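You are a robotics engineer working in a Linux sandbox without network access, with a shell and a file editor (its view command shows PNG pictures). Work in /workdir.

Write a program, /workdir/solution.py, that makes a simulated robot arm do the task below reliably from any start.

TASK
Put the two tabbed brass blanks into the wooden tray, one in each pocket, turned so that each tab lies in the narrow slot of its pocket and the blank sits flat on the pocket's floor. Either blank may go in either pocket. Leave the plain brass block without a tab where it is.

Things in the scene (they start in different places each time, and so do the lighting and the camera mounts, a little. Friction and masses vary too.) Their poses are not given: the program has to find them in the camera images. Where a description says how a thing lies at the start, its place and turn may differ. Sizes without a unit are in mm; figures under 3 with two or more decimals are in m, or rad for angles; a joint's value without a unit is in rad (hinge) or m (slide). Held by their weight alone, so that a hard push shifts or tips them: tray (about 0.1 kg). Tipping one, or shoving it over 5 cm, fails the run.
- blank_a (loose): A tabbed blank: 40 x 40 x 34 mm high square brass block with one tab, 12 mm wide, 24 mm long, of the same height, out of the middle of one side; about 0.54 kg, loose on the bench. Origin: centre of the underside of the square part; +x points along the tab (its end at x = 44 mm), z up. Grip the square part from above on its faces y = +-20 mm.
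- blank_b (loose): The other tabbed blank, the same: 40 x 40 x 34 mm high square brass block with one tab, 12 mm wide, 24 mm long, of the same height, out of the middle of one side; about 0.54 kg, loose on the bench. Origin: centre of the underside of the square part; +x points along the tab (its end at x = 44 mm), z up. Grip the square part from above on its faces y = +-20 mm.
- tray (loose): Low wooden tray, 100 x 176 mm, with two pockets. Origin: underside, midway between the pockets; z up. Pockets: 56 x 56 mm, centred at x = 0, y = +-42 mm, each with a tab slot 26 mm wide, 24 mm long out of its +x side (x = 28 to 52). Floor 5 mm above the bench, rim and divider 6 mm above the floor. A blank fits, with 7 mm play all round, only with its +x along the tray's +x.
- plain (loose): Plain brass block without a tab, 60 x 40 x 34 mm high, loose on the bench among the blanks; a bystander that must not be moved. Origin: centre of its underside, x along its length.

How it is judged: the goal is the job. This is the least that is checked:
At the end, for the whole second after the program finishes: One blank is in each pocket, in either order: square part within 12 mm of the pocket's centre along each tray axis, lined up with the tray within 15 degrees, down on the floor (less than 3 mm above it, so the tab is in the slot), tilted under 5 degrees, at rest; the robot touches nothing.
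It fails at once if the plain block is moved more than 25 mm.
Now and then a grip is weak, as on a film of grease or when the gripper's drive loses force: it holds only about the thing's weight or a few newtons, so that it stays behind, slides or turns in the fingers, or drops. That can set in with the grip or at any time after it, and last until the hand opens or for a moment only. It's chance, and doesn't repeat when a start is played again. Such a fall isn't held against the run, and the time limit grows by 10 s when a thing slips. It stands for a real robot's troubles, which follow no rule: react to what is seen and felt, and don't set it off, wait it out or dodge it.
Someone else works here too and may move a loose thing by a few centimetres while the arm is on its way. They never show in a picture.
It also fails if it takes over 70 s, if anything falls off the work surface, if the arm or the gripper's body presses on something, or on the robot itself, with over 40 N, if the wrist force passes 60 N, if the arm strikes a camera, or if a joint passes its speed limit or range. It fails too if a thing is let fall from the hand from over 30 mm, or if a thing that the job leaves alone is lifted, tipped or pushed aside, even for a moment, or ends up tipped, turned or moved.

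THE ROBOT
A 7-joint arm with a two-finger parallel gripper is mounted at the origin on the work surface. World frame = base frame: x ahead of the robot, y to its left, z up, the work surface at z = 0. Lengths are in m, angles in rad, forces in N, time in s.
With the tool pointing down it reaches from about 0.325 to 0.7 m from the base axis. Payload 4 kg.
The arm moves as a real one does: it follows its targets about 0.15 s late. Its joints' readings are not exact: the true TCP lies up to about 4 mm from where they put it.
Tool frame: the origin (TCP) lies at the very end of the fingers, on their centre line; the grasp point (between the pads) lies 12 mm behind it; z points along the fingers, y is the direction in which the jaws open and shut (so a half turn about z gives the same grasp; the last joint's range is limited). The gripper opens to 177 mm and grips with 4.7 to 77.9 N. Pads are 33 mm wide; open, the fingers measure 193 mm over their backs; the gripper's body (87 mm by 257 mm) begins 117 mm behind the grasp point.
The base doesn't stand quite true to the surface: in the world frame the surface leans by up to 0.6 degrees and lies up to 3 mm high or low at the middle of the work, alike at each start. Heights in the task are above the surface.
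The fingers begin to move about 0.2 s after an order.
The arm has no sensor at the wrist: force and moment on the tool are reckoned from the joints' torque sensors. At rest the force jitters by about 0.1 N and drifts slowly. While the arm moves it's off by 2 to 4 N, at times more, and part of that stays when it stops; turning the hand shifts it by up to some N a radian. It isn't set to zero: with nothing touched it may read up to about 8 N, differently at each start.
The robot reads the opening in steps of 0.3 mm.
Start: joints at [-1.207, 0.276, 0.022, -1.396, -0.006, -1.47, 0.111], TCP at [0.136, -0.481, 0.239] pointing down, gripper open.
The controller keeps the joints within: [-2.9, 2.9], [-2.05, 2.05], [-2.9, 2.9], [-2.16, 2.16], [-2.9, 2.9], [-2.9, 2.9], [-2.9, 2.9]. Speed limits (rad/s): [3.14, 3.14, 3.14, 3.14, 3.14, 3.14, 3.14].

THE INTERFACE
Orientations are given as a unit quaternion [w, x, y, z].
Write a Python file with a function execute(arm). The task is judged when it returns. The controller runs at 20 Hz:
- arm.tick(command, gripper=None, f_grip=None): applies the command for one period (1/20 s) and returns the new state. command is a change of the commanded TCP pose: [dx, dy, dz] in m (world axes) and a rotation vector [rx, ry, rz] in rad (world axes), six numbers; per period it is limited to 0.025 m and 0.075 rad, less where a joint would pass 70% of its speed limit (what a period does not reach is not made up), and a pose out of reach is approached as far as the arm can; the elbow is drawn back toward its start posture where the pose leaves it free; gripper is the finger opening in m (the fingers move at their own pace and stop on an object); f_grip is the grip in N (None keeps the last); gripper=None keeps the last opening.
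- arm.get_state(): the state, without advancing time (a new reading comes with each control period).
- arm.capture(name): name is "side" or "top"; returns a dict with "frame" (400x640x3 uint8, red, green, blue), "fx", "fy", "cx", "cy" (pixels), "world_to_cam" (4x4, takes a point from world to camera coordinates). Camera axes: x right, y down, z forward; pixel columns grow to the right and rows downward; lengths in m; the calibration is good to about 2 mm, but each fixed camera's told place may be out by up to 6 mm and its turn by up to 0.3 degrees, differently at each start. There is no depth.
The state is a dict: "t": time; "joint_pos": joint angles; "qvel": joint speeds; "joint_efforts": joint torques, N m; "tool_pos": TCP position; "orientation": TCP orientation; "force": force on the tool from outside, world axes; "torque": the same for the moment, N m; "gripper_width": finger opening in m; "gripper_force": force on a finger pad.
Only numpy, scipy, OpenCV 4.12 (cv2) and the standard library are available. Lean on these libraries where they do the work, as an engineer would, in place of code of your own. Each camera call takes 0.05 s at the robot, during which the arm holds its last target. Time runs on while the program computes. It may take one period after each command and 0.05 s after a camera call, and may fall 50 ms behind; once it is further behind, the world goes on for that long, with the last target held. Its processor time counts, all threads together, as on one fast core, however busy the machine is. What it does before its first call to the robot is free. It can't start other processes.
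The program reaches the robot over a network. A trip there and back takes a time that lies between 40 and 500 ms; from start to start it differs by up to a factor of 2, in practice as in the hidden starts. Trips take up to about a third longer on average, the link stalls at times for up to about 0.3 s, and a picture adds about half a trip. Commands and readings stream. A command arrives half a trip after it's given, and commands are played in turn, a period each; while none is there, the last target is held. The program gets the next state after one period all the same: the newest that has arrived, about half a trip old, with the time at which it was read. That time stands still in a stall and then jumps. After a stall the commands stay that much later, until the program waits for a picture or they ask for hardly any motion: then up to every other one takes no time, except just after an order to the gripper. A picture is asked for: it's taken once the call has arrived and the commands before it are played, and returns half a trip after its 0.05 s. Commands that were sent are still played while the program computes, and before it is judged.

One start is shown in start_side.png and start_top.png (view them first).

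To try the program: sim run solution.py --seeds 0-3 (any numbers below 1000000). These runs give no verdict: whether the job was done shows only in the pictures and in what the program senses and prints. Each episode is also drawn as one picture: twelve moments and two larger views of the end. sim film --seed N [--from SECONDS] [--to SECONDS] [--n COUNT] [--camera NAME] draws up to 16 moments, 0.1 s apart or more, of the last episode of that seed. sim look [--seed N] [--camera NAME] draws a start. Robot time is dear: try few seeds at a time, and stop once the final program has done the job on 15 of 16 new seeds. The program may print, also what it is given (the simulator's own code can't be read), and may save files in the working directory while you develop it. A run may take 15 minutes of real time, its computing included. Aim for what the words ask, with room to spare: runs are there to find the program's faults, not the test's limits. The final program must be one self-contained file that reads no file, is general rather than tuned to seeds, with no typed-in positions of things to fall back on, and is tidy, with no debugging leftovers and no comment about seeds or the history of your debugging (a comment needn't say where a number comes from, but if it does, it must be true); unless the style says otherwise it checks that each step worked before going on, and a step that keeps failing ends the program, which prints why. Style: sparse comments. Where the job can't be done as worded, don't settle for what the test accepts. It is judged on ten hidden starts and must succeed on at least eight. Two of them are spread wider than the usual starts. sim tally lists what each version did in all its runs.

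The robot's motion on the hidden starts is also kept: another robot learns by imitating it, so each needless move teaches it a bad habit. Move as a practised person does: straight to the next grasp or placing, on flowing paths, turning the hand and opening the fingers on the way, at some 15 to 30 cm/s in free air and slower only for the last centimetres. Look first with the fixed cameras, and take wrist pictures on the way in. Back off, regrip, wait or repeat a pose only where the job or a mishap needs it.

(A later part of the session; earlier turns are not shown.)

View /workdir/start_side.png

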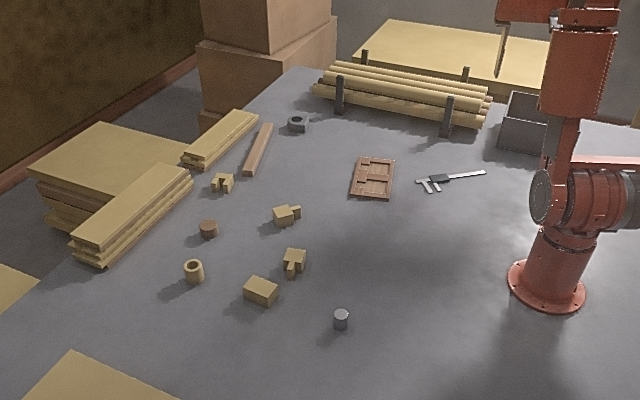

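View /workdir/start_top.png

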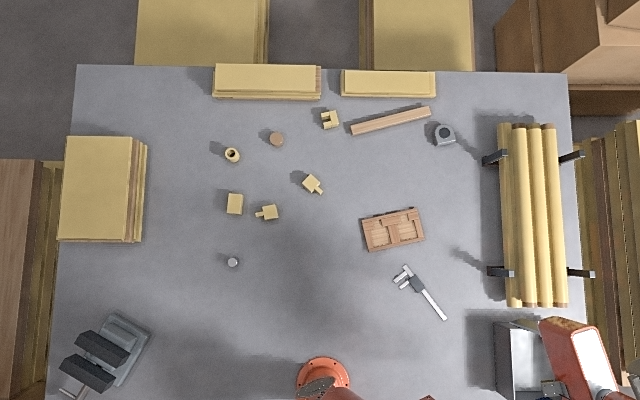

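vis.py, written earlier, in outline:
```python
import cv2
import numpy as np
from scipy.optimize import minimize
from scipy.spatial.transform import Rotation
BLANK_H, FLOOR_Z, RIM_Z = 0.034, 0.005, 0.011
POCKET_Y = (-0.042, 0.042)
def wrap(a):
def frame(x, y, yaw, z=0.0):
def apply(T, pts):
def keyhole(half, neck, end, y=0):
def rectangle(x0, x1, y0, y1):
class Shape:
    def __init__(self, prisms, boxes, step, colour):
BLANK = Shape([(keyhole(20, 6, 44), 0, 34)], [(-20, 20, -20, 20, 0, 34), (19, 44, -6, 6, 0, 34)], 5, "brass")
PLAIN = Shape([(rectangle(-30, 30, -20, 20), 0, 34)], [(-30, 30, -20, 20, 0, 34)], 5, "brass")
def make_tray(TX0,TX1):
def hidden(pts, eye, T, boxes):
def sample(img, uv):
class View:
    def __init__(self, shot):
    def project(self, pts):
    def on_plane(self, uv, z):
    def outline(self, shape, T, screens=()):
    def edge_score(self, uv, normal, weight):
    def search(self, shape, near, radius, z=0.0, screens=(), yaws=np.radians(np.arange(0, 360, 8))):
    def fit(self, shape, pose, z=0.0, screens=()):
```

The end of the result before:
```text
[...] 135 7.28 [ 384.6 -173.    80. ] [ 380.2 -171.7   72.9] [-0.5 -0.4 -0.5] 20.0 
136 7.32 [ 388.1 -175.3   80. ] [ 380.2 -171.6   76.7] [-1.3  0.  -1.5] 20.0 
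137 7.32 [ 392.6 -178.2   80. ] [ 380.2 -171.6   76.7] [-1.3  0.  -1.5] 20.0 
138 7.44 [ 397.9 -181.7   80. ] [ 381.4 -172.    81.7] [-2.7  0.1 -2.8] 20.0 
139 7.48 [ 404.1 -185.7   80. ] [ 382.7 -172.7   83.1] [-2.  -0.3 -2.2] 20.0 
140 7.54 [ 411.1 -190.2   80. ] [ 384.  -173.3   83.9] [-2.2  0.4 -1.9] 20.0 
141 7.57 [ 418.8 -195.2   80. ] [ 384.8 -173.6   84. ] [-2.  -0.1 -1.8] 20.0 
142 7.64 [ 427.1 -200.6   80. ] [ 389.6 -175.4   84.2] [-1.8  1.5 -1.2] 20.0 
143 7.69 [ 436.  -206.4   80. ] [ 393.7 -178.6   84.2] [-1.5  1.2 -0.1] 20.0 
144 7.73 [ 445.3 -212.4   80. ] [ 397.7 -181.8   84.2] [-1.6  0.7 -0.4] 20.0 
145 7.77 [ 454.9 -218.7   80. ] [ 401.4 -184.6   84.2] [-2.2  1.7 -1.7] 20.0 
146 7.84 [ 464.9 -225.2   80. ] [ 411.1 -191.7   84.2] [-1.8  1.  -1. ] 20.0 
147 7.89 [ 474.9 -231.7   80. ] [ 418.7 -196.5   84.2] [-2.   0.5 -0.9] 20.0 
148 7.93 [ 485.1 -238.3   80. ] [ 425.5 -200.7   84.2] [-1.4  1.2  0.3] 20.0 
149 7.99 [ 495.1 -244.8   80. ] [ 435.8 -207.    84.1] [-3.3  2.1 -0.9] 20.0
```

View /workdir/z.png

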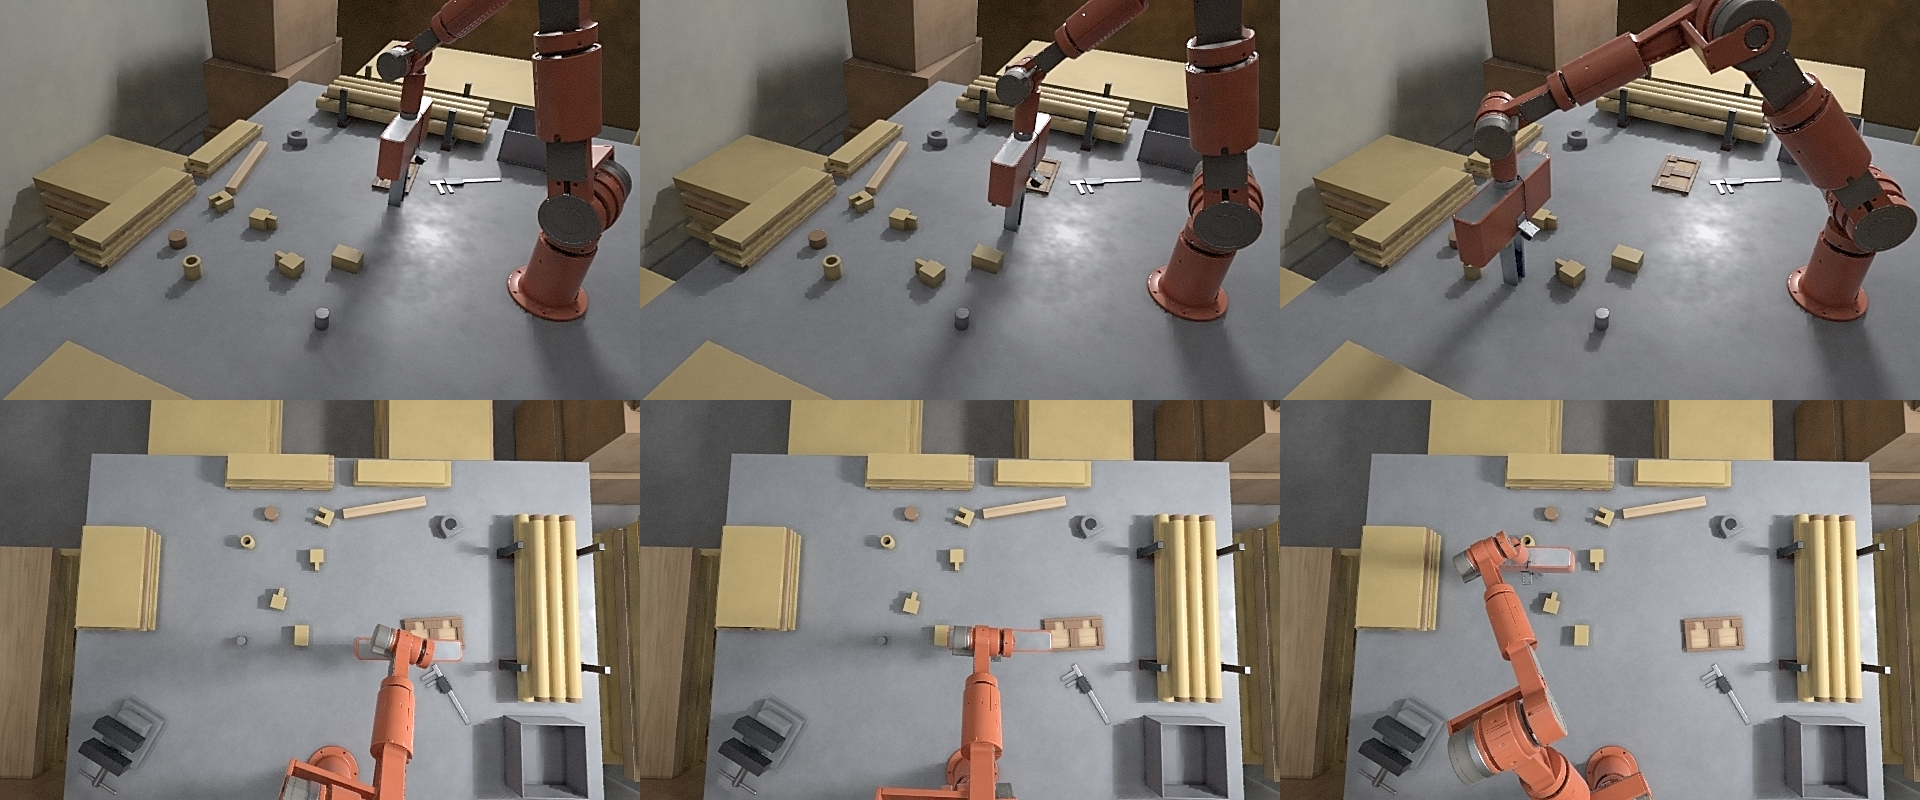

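```bash
cd /workdir; cat > t3.py <<'E'
import pickle,glob,time
import vis
from vis import *
from scipy import ndimage
np.set_printoptions(precision=1,suppress=True,linewidth=150)
log,shots=pickle.load(open(sorted(glob.glob('data/p*.pkl'))[-1],'rb'))
print([ (round(s['t'],2),s['tool_pos']*1e3) for c,s,t in log if 14.4<s['t']<15.2][::2])
P=[]
for i in range(1,len(log)):
    if log[i][2]=='hold' and log[i-1][2]=='touch':
        s=log[i-1][1];P.append(s['tool_pos']+(0,0,.00015))
P=np.array(P);A=np.c_[np.ones(7),P[:,0]-.5,P[:,1]];c=np.linalg.lstsq(A,P[:,2])[0];print(list(c),(A@c-P[:,2])*1e3)
print(Rotation.from_quat(log[120][1]['orientation'],scalar_first=True).as_euler('xyz',degrees=True).tolist())
D=[pickle.load(open(f,'rb')) for f in sorted(glob.glob('data/g*.pkl'))]
print(np.ptp([d['s']['tool_pos'] for d in D],axis=0)*1e3)
def peaks(v,col,z,lo,hi):
    d=cv2.distanceTransform((v.colour[col]>.5).astype(np.uint8),cv2.DIST_L2,5)
    d=cv2.GaussianBlur(d,(0,0),1.5)
    uv=np.argwhere((d==cv2.dilate(d,np.ones((9,9))))&(d>2))[:,::-1]
    p=v.on_plane(uv.astype(float),z);r=d[uv[:,1],uv[:,0]]*apply(v.T,p)[:,2]/v.f[0]
    k=(r>lo)&(r<hi)&(np.hypot(*p.T[:2])<.78)&(p[:,0]>.15)
    return p[k,:2],r[k]
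rect=[]
for k,d in enumerate(D):
    v,s=View(d['top']),View(d['side'])
    print('---',k)
    for p,a in zip(*peaks(v,'brass',.034,.012,.035)):
        t=time.time()
        sc,q=v.search(BLANK,p,.015);t=time.time()-t; sp,qp=v.search(PLAIN,p,.015)
        sh=BLANK
        if sp>sc: sh,q=PLAIN,qp
        if max(sc,sp)<.55: print('   x %.2f %.2f'%(sc,sp));continue
        t=time.time();s2,q2=s.search(sh,q[:2],.06 if sh is BLANK else .02);t=time.time()-t
        print('B' if sh is BLANK else 'P','%.2f %.2f %.2f'%(sc,sp,s2),int(a*1e3),q*(1e3,1e3,57.3),(q2-q)*(1e3,1e3,57.3),'%.3f'%t)
    for p,a in zip(*v.blobs('wood',.011,.011,.03)):
        t=time.time()
        sc,q=v.search(TRAY,p,.025,yaws=np.radians(np.arange(0,360,4)));t=time.time()-t
        s2,q2=s.search(TRAY,q[:2],.025,yaws=q[2]+np.radians(np.arange(-8,9,4)))
        if q2 is None:continue
        print('T','%.2f %.2f'%(sc,s2),int(a*1e6),q*(1e3,1e3,57.3),(q2-q)*(1e3,1e3,57.3),'%.3f'%t)
        if sc>.4:
          g=np.stack(np.meshgrid(np.arange(-60,80,.25),np.arange(-100,100,.25),[11.]),-1)[:,:,0]/1e3
          rect.append([cv2.remap(d[n]['frame'],vv.project(apply(frame(*qq),g)).astype(np.float32),None,cv2.INTER_CUBIC) for n,vv,qq in(('top',v,q),('side',s,q2))])
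m=np.mean(rect,0).astype(np.uint8)[...,::-1].copy()
for im in m:
  for o in(rectangle(TX0,TX1,-88,88),keyhole(28,13,52,42),keyhole(28,13,52,-42)): cv2.polylines(im,[((o+(60,100))*4).astype(np.int32)],True,(0,255,0))
cv2.imwrite('z.png',np.hstack(m))
E
python3 t3.py
```

View /workdir/z.png

```text
[(14.43, array([ 615.6, -118.1,   83.9])), (14.54, array([ 617.7, -106.9,   83.9])), (14.64, array([ 618.6, -102.2,   83.9])), (14.73, array([ 619.5, -100.9,   82.2])), (14.85, array([ 619.7, -100.3,   68.9])), (14.93, array([ 619.3, -100.5,   53.3])), (14.93, array([ 619.3, -100.5,   53.3])), (14.93, array([ 619.3, -100.5,   53.3]))]
[np.float64(-0.0014621713283238314), np.float64(-0.006527155667772683), np.float64(-0.0035549203348501294)] [-0. -0.  0.  0.  0. -0. -0.]
[179.81419293303455, -0.3106373746002657, 0.0017910573862091287]
[0.  0.1 0.2]
--- 0
   x 0.34 0.40
   x 0.45 0.51
   x 0.49 0.52
P 0.48 0.75 0.69 23 [631.8 119.  194.5] [   0.1   -3.7 -180.5] 0.079
B 0.76 0.58 0.64 23 [534.7 128.4 119.3] [ 2.  -4.  -0.3] 0.187
   x 0.38 0.43
   x 0.39 0.43
B 0.72 0.54 0.74 23 [392.6 372.8 293.5] [ 3.8 -6.6  0. ] 0.231
   x 0.28 0.33
T 0.31 0.27 12018 [ 803.1 -151.9   10.6] [3.1 1.2 1. ] 0.314
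T 0.55 0.63 20144 [443.  -73.1  26.4] [ 1.5 -6.4 -1.8] 0.351
--- 1
P 0.48 0.69 0.67 24 [680.5 363.2  92.4] [-13.7   7.8 181.9] 0.069
B 0.72 0.56 0.67 22 [529.5 210.9 241.6] [-11.    6.7   0.8] 0.226
   x 0.37 0.38
   x 0.38 0.38
   x 0.39 0.49
B 0.72 0.52 0.65 24 [428.5 198.6 172.2] [-9.2  6.3  1.6] 0.245
T 0.63 0.73 20396 [ 499.1 -309.1  332.5] [-9.7 14.  -0. ] 0.462
--- 2
P 0.52 0.56 0.51 24 [767.2  41.9 258.9] [   2.1    5.9 -185.7] 0.070
B 0.70 0.54 0.64 23 [647.5  56.4 182. ] [0.  4.2 2.9] 0.134
B 0.74 0.56 0.65 23 [503.3 169.4 346.3] [0.6 4.2 0.8] 0.202
P 0.46 0.76 0.70 24 [405.2  96.5  -0.6] [-0.5  3.2  1.5] 0.095
   x 0.45 0.45
   x 0.40 0.43
T 0.31 0.48 12447 [ 378.4 -599.2  268.8] [ -8.  -31.9   3.4] 0.394
T 0.51 0.62 19895 [ 407.9 -310.5    5. ] [-3.1 -0.6 -0.2] 0.447
--- 3
P 0.54 0.56 0.57 15 [744.8  -5.9 176.4] [  8.6  12.9 177. ] 0.057
B 0.76 0.54 0.67 23 [658.9  83.3  27.5] [-1.9 10.7 -0.9] 0.175
B 0.72 0.54 0.63 24 [625.1 237.7 177.3] [-2.   8.7 -0.6] 0.174
P 0.53 0.83 0.67 24 [479.7  71.2 225.2] [   0.1    8.2 -179.4] 0.061
T 0.59 0.63 20283 [ 526.3 -157.8  336. ] [-0.3 10.5  1.3] 0.348
--- 4
   x 0.46 0.47
   x 0.46 0.47
P 0.50 0.74 0.64 24 [645.1 104.7 335.3] [-1.2 12.3 -1. ] 0.089
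B 0.67 0.56 0.64 22 [613.9 288.7 241. ] [-1.1  9.8 -0.1] 0.303
   x 0.36 0.36
   x 0.36 0.36
   x 0.37 0.33
B 0.75 0.56 0.62 22 [437.1 122.9 129.8] [1.6 6.9 0.9] 0.213
   x 0.43 0.43
T 0.61 0.61 19965 [ 506.8 -231.5  335.9] [ 1.3 11.8  0.1] 0.442
--- 5
P 0.55 0.60 0.48 23 [770.6   7.7 191.8] [ 7.1 12.6  7.2] 0.099
   x 0.39 0.41
   x 0.39 0.40
P 0.48 0.73 0.70 27 [506.2 299.3 325.6] [0.1 3.3 1.1] 0.124
B 0.77 0.54 0.67 23 [486.  216.  105.6] [-1.1  2.3  0.5] 0.244
B 0.80 0.58 0.62 22 [415.5 186.4  74.7] [-0.4  2.3  0.5] 0.259
   x 0.35 0.41
T 0.46 0.63 19313 [ 626.3 -201.9  347.6] [5.9 5.9 0.8] 0.451
--- 6
   x 0.50 0.51
   x 0.35 0.34
B 0.70 0.55 0.74 22 [618.  -47.9  43.6] [ 0.6  3.7 -3.3] 0.192
   x 0.35 0.36
P 0.45 0.76 0.66 22 [505.6 120.9 319.8] [   1.9    4.  -181.6] 0.065
   x 0.38 0.37
B 0.72 0.54 0.69 23 [445.3 268.3 236.4] [1.9 5.2 0.4] 0.228
   x 0.37 0.44
T 0.55 0.66 20256 [ 465.1 -139.2  353.2] [-0.7  5.9 -0.8] 0.338
--- 7
   x 0.47 0.48
P 0.49 0.57 0.49 15 [767.1  33.4 198. ] [12.  16.5  2.7] 0.070
B 0.67 0.53 0.62 23 [662.  149.9 294.1] [1.7 7.9 1.2] 0.152
B 0.68 0.52 0.68 23 [595.3 225.6 191.4] [ 0.7  8.2 -0.3] 0.217
P 0.51 0.79 0.67 23 [416.9 142.9  32.9] [ 2.6  7.2 -1.3] 0.065
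T 0.32 0.31 25552 [ 395.4 -654.3  270.3] [-16.3  19.9   2. ] 0.211
T 0.60 0.56 19963 [ 428.  -192.4  344.6] [-1.4 21.7  0.3] 0.316
--- 8
   x 0.46 0.51
B 0.72 0.53 0.59 24 [679.1 130.6  91.7] [-12.3  16.5   0.7] 0.148
   x 0.32 0.31
P 0.47 0.73 0.69 25 [526.3 287.9 118.8] [-11.1  12.6   0.7] 0.070
   x 0.33 0.32
B 0.79 0.63 0.59 21 [485.7  49.4  69.5] [-8.9 15.2  1.3] 0.123
   x 0.50 0.50
   x 0.44 0.47
T 0.50 0.57 19918 [ 502.6 -165.4   16.4] [-14.8  17.8  -0.8] 0.311
--- 9
   x 0.55 0.51
   x 0.40 0.40
B 0.75 0.57 0.64 23 [548.3  82.9   2.6] [-4.3 -2.8  0.9] 0.149
B 0.68 0.53 0.63 24 [518.5 297.1 321. ] [-4.  -2.1 -0.6] 0.179
   x 0.37 0.38
P 0.51 0.79 0.66 24 [464.5 103.9   9.3] [-3.5 -3.   1.2] 0.062
   x 0.43 0.46
T 0.50 0.53 19862 [ 533.2 -255.8   16.6] [-7.2  9.   0. ] 0.279
--- 10
P 0.48 0.59 0.43 23 [739.5  41.7  39.5] [-14.3  14.7  -2.3] 0.048
   x 0.35 0.38
B 0.68 0.49 0.57 24 [605.9 269.1 159.9] [-4.6 12.5  1.1] 0.141
   x 0.37 0.36
B 0.74 0.53 0.59 22 [514.   68.2 259.7] [-3.9 13.   1.9] 0.118
   x 0.39 0.38
   x 0.40 0.41
P 0.47 0.77 0.63 23 [431.4  62.5 182.5] [  -2.8   11.  -178.8] 0.052
T 0.52 0.58 19852 [ 678.7 -148.9  340.5] [-0.9  7.9 -0.4] 0.290
--- 11
P 0.47 0.71 0.60 25 [650.9  69.8 128.9] [12.1  3.  -3. ] 0.059
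B 0.63 0.51 0.59 24 [629.5 230.3 335.5] [12.   3.3  0.3] 0.237
   x 0.34 0.34
   x 0.37 0.34
   x 0.37 0.34
B 0.78 0.56 0.59 21 [452.2  60.9  69.8] [12.3  0.2  1.7] 0.131
   x 0.44 0.45
T 0.62 0.69 20358 [ 378.5 -282.6  333.5] [13.   0.7 -0.6] 0.281
```

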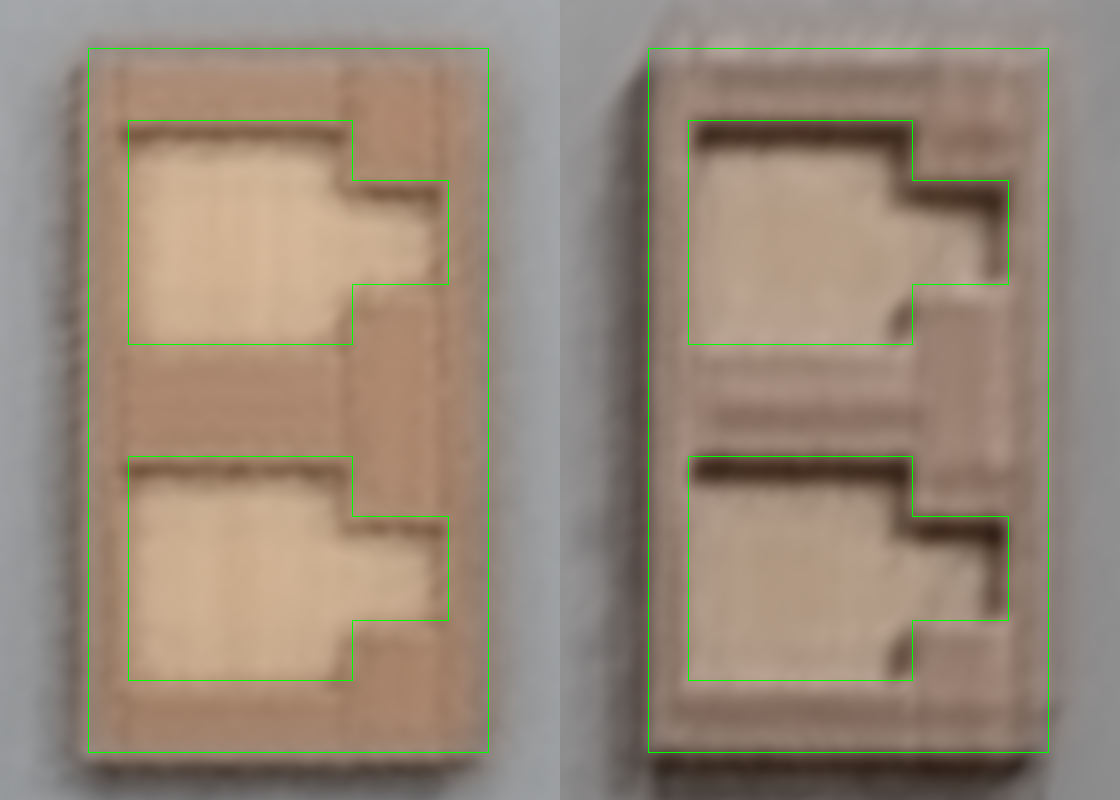

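```bash
cd /workdir; cat vis.py > probe2.py; cat >> probe2.py <<'E'
import pickle,time
def execute(arm):
    s=arm.get_state(); shots=[(s,arm.capture('side'),arm.capture('top'))]
    cmd=np.array([.136,-.481,.239]); yaw=[-1.296]
    def move(p,y,g):
        d=np.array(p)-cmd; r=y-yaw[0]; n=int(max(np.linalg.norm(d)/.3*20*1.3,abs(r)*24,10))
        for k in np.diff((1-np.cos(np.linspace(0,np.pi,n+1)))/2): arm.tick([*d*k,0,0,r*k],g)
        cmd[:]=p; yaw[0]=y
        for _ in range(8): arm.tick([0]*6)
        a=arm.capture('side'); s=arm.get_state(); shots.append((s,a,arm.capture('top')))
    for p,y,g in [((.45,-.15,.07),-.4,.04),((.45,-.15,.07),.4,.04),((.45,.1,.07),1.2,.064),((.5,.2,.07),2.2,.064),((.5,.3,.07),.1,.064),((.6,.1,.07),-1.3,.064),((.42,.15,.07),-2.2,.064)]:
        move(p,y,g)
    pickle.dump(shots,open('/workdir/data/q%d.pkl'%time.time_ns(),'wb'))
E
sim run probe2.py --seeds 0,6 2>&1 | tail; cat > t4.py <<'E'
import pickle,glob
from vis import *
out=[]
for f in sorted(glob.glob('data/q*.pkl'))[:1]:
  for s,a,b in pickle.load(open(f,'rb'))[1:]:
    v=View(a);T=np.eye(4);T[:3,:3]=Rotation.from_quat(s['orientation'],scalar_first=True).as_matrix();T[:3,3]=s['tool_pos']
    c=(v.project(T[:3,3])-(70,125)).astype(int)
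    im=cv2.resize(cv2.getRectSubPix(a['frame'],(140,160),(c[0]+69.5,c[1]+79.5))[...,::-1],None,fx=3.5,fy=3.5*1,interpolation=cv2.INTER_CUBIC)
    w=s['gripper_width']*500
    for o,z0,z1 in[(rectangle(-16.5,16.5,w,w+8),-129,0),(rectangle(-16.5,16.5,-w-8,-w),-129,0),(rectangle(-43.5,43.5,-128.5,128.5),-129,-129)]:
        for z in(z0,z1):
            for u in v.project(apply(T,np.c_[o,[z]*4]/1e3)): cv2.circle(im,tuple(((u-c+.5)*3.5).astype(int)),1,(0,255,0),-1)
    out.append(im)
out.append(out[0]*0)
cv2.imwrite('z.png',np.vstack([np.hstack(out[:4]),np.hstack(out[4:8])]))
E
python3 t4.py
```

View /workdir/z.png

```text
seed 0: ran (17.0 s)
  peaks (forces smoothed over 0.04 s; joint_speed as a share of its limit): {'wrist_N': 2.28, 'joint_speed': 0.49}
seed 6: ran (17.33 s)
  peaks (forces smoothed over 0.04 s; joint_speed as a share of its limit): {'wrist_N': 4.29, 'joint_speed': 0.44}
seed 0 drawn, picture: /workdir/pics/film_15_0.png
seed 6 drawn, picture: /workdir/pics/film_15_6.png
2 run
```

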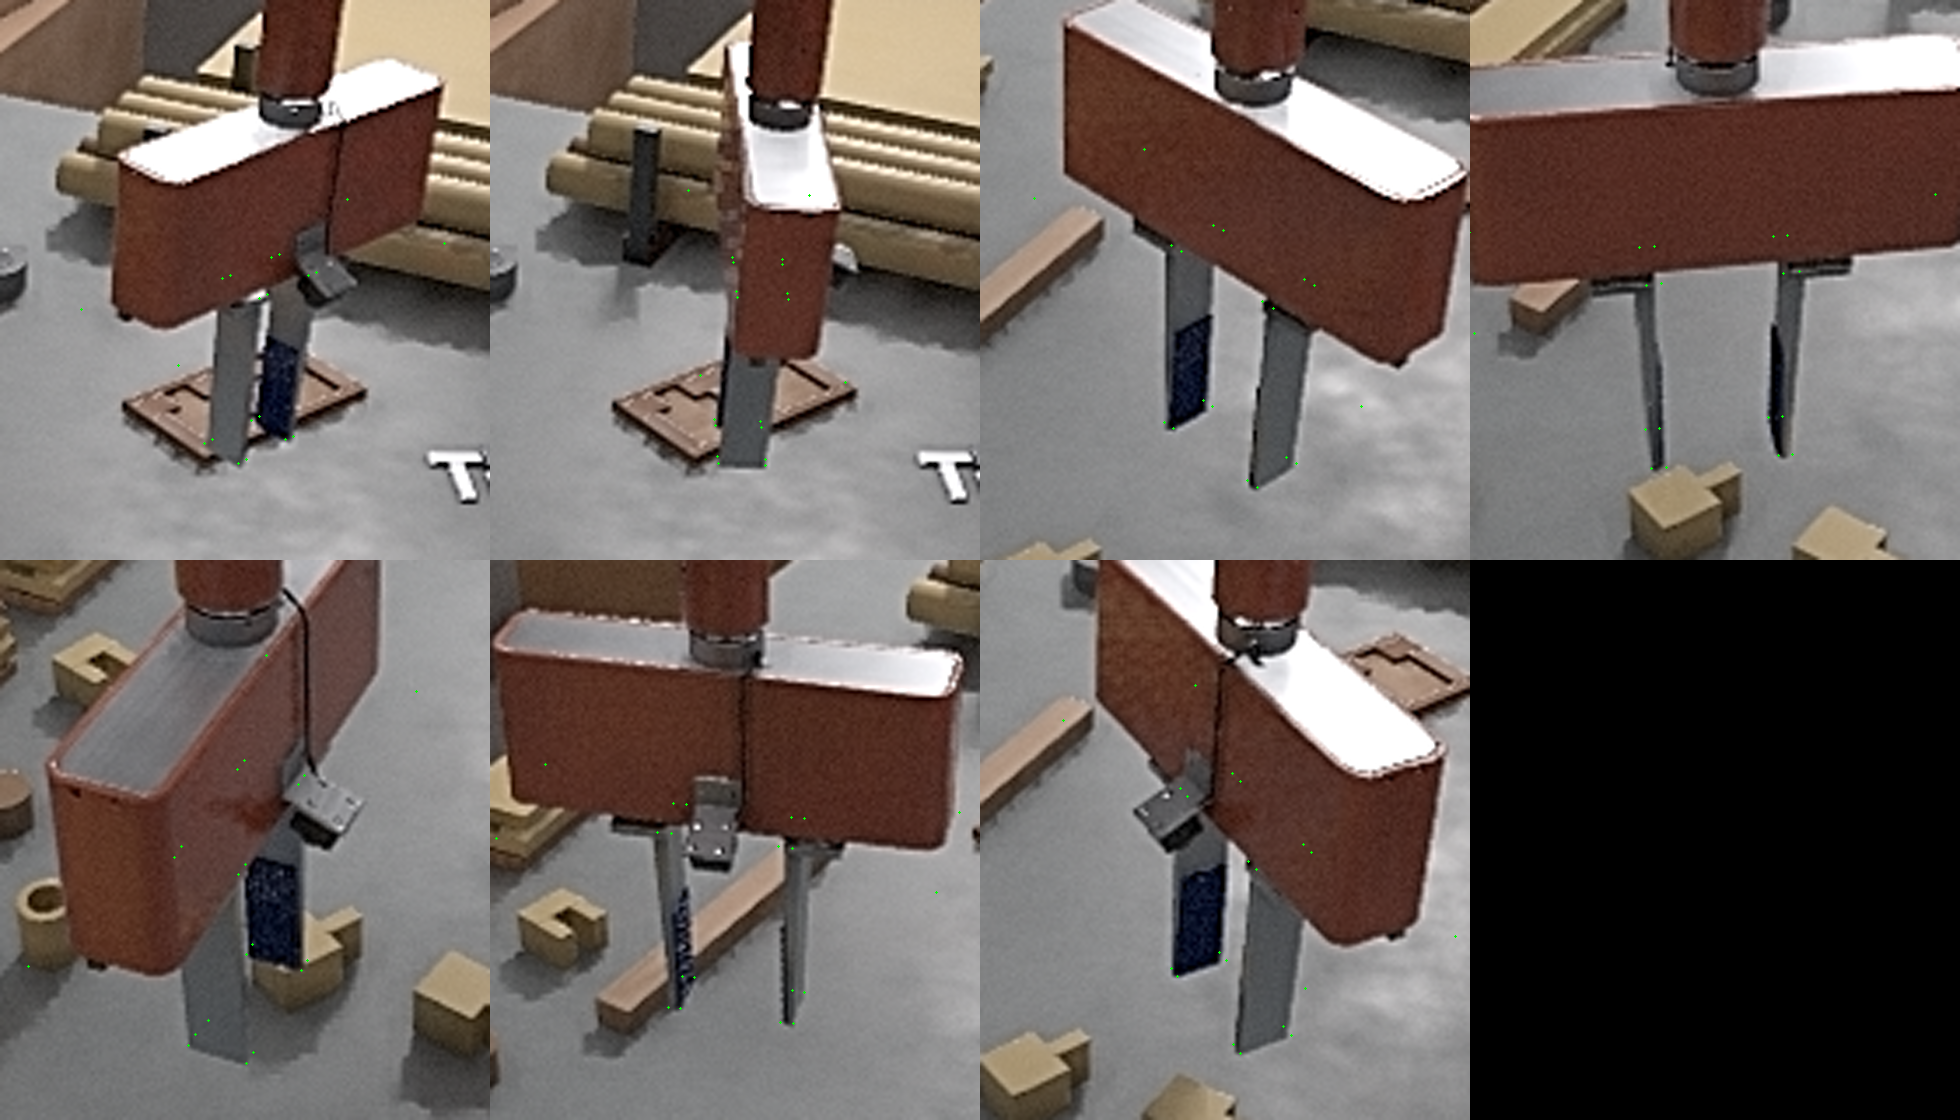

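```bash
cd /workdir; cat > t5.py <<'E'
import pickle,glob
from vis import *
np.set_printoptions(precision=1,suppress=True,linewidth=150)
class Sh:
    def __init__(s,edges,boxes,step):
        pts,dirs,weight=[],[],[]
        for p,q,w in edges:
            d=np.subtract(q,p);n=max(2,round(np.linalg.norm(d)/step))
            pts+=[p+d*(i+.5)/n for i in range(n)];dirs+=[d/np.linalg.norm(d)]*n;weight+=[w]*n
        s.pts,s.dirs,s.weight=np.array(pts)/1e3,np.array(dirs),np.array(weight);s.boxes=np.array(boxes,float).reshape(-1,3,2)/1e3
def hand(w,P):
    bx,by,z0,z1,fw,t0,t1,pad,tx,ty=P
    E=[];B=[(-bx,bx,-by,by,-z1,-z0),(-65,-bx,-15,15,-z0-25,-z0+20)]
    for s in(-1,1):
        E+=[((s*bx,-by+12,-z0),(s*bx,by-12,-z0),.5),((-bx+10,s*by,-z0),(bx-10,s*by,-z0),1)]
        E+=[((s*tx,-by+12,-z1),(s*tx,by-12,-z1),.5),((-bx+10,s*ty,-z1),(bx-10,s*ty,-z1),1)]
        E+=[((-fw,s*w,0),(fw,s*w,0),2),((-fw,s*(w+t0),0),(fw,s*(w+t0),0),2),((-fw,s*w,-pad),(fw,s*w,-pad),1)]
        for x in(-fw,fw):
            E+=[((x,s*w,0),(x,s*w,-pad),1),((x,s*(w+t0),0),(x,s*(w+t1),-100),1)]
        B+=[(-fw,fw,*sorted((s*w,s*(w+t0))),-z0,0)]
    return Sh(E,B,6)
S=[]
for f in sorted(glob.glob('data/q*.pkl')): S+=[(f,s,a) for s,a,b in pickle.load(open(f,'rb'))[1:]]
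S+=[('p',s,a) for s,a,b in pickle.load(open(sorted(glob.glob('data/p*.pkl'))[-1],'rb'))[1]]
V=[]
for f,s,a in S:
    T=np.eye(4);T[:3,:3]=Rotation.from_quat(s['orientation'],scalar_first=True).as_matrix();T[:3,3]=s['tool_pos']
    V.append((View(a),T,s['gripper_width']*500))
G=np.stack(np.meshgrid(*[np.arange(-7,7.1,.25)]*2),-1).reshape(-1,1,2)
def shift(P):
    r=[]
    for v,T,w in V:
        p,n,wt=v.outline(hand(w,P),T);sc=v.edge_score(v.project(apply(T,p))+G,n,wt);r.append((*G[sc.argmax(),0],sc.max()))
    return np.array(r)
def total(P,sh):
    r=0
    for (v,T,w),d in zip(V,sh):
        p,n,wt=v.outline(hand(w,P),T);r+=v.edge_score(v.project(apply(T,p))+d[:2],n,wt)
    return r/len(V)
P=np.array([27,128,129,235,16.5,4,12,65,27,128.])
sh=shift(P)
for it in range(4):
    if it<2:
        for k in range(3): sh[7*k:7*k+7]=np.median(sh[7*k:7*k+7],0)
    for i in range(len(P)):
        c=P[i]+np.linspace(-1,1,13)*([12,4,2,1.5][it] if i not in(4,5,6) else 1.5)
        sc=[total(np.r_[P[:i],x,P[i+1:]],sh) for x in c];P[i]=c[np.argmax(sc)]
    sh=shift(P);print(P,sh[:,2].mean())
print(np.c_[sh[:,:2],sh[:,2]*100].T)
out=[]
for (v,T,w),d,(f,s,a) in list(zip(V,sh,S))[6:14]:
    c=(v.project(T[:3,3])-(70,125)).astype(int)
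    im=cv2.resize(cv2.getRectSubPix(a['frame'],(140,160),(c[0]+69.5,c[1]+79.5))[...,::-1],None,fx=3.5,fy=3.5*1,interpolation=cv2.INTER_CUBIC)
    for u in v.project(apply(T,v.outline(hand(w,P),T)[0]))+d[:2]: cv2.circle(im,tuple(((u-c+.5)*3.5).astype(int)),1,(0,255,0),-1)
    out.append(im)
cv2.imwrite('z.png',np.vstack([np.hstack(out[:4]),np.hstack(out[4:8])]))
E
python3 t5.py
```

View /workdir/z.png

```text
[ 21.  120.  131.  235.   16.2   4.   10.8  67.   25.  128. ] 0.6432336702007749
[ 21.  121.3 133.7 235.   16.2   5.    9.2  67.7  25.7 128.7] 0.6524422719303433
[ 22.  122.  134.7 235.3  16.2   5.2   9.2  69.   25.7 128.3] 0.65843781532401
[ 22.5 123.5 134.9 235.6  16.2   5.5   9.2  69.   25.7 127.8] 0.6622891289577474
[[ 0.8  0.   0.  -0.8 -1.   0.5 -0.8  0.5 -0.5 -1.  -3.  -2.  -1.  -1.5  0.5  0.5  0.5  0.  -0.2 -1.  -2. ]
 [-1.5  0.8 -1.2 -2.2  0.5 -1.8 -2.5 -4.5 -2.  -4.  -5.2 -4.8 -5.8 -4.2 -5.2 -5.2 -5.5 -5.8 -5.8 -5.5 -3. ]
 [67.3 70.8 72.1 73.8 54.5 67.1 68.5 69.4 66.1 62.5 71.4 61.8 71.4 62.3 69.2 67.9 66.3 71.9 64.2 60.8 51.7]]
```

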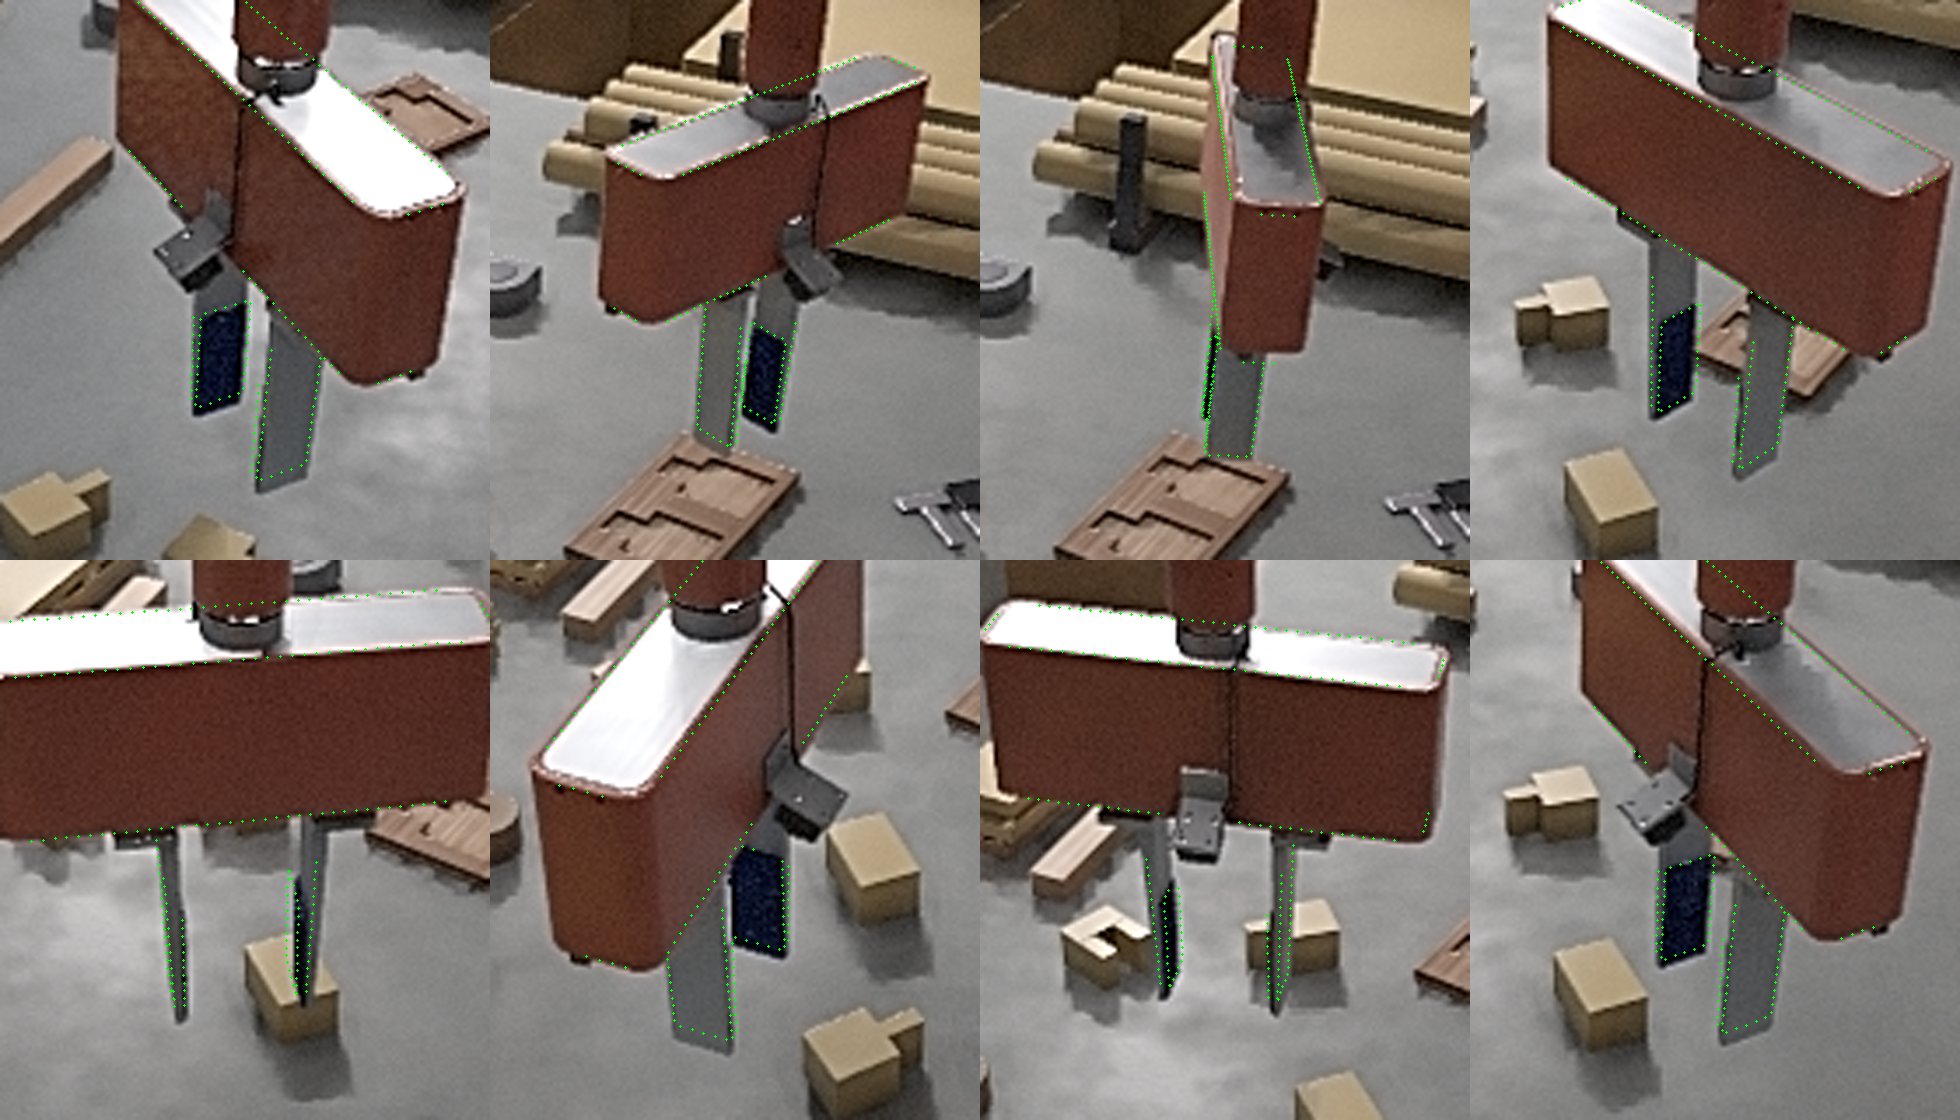

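```bash
cd /workdir; python3 - <<'E'
s=open('t5.py').read()
a=s.index('P=np.array([27');b=s.index('print(np.c_[sh')
s=s[:a]+'''P=np.array([25,126,140,243,16.3,5,9,74,25.7,128.])
BW=0.001;PW=0.001
sh=shift(P);print(np.c_[sh[:,:2],sh[:,2]*100].T)
for it in range(5):
    BW=PW=1
    if it<1:
        for k in range(3): sh[7*k:7*k+7,1]=np.median(sh[7*k:7*k+7,1],0)
    for i in [2,3,7,0,1,8,9,4,5,6]:
        c=P[i]+np.linspace(-1,1,17)*([8,4,2,1.5,1][it] if i not in(4,5,6) else 1.5)
        sc=[total(np.r_[P[:i],x,P[i+1:]],sh) for x in c];P[i]=c[np.argmax(sc)]
    sh=shift(P);print(P,sh[:,2].mean())
'''+s[b:]
s=s.replace('-z0),.5)','-z0),.5*BW)').replace('-z0),1)','-z0),BW)').replace('-z1),.5)','-z1),.5*BW)').replace('-z1),1)','-z1),BW)').replace('(fw,s*w,-pad),1)','(fw,s*w,-pad),PW)')
open('t5.py','w').write(s)
E
python3 t5.py
```

View /workdir/z.png

```text
[[ 0.5  0.  -0.2 -0.8 -0.8  0.5 -1.   0.2 -0.2 -1.5 -2.  -2.  -0.8 -2.  -0.2  0.5 -0.2 -0.5 -0.5 -1.  -2. ]
 [ 0.5  1.2  1.2  0.8  1.  -0.2  1.  -1.  -1.8 -1.  -1.8 -1.  -2.2 -0.8 -1.2 -1.8 -2.2 -2.  -0.8 -3.2  0. ]
 [68.1 78.3 77.4 80.8 63.3 68.9 80.5 78.4 79.1 69.5 77.4 77.7 72.3 76.7 77.5 78.4 75.7 80.7 73.6 67.7 69.7]]
[ 26.  126.  146.  243.   16.5   6.3   8.8  76.   25.7 129. ] 0.6978400497369905
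[ 26.  126.5 146.  243.   16.5   6.5   8.8  76.   25.7 128.5] 0.6987758535874834
[ 26.  126.8 146.  242.8  16.5   6.7   8.6  75.8  25.7 128.5] 0.699299496996014
[ 26.  126.9 146.  242.6  16.5   6.9   8.8  75.8  25.9 128.5] 0.6997815137711724
[ 26.  127.1 146.  242.3  16.5   6.9   8.6  75.4  25.8 128.5] 0.700501722570273
[[ 0.2  0.  -0.8 -0.5  0.  -0.8 -1.   0.2 -0.2 -1.5 -1.8 -1.8 -1.2 -2.  -0.2  0.2  0.  -0.2 -0.8 -1.  -3. ]
 [ 0.8  1.   1.2  1.   0.5  1.   0.5 -1.5 -2.  -1.2 -2.  -1.5 -2.2 -1.5 -2.5 -2.5 -2.5 -2.5 -2.5 -2.2 -1.5]
 [69.3 70.2 76.9 76.8 63.1 69.8 74.8 74.6 69.5 68.6 73.1 71.1 73.3 71.1 71.2 70.8 68.5 73.2 67.9 62.8 54.2]]
```

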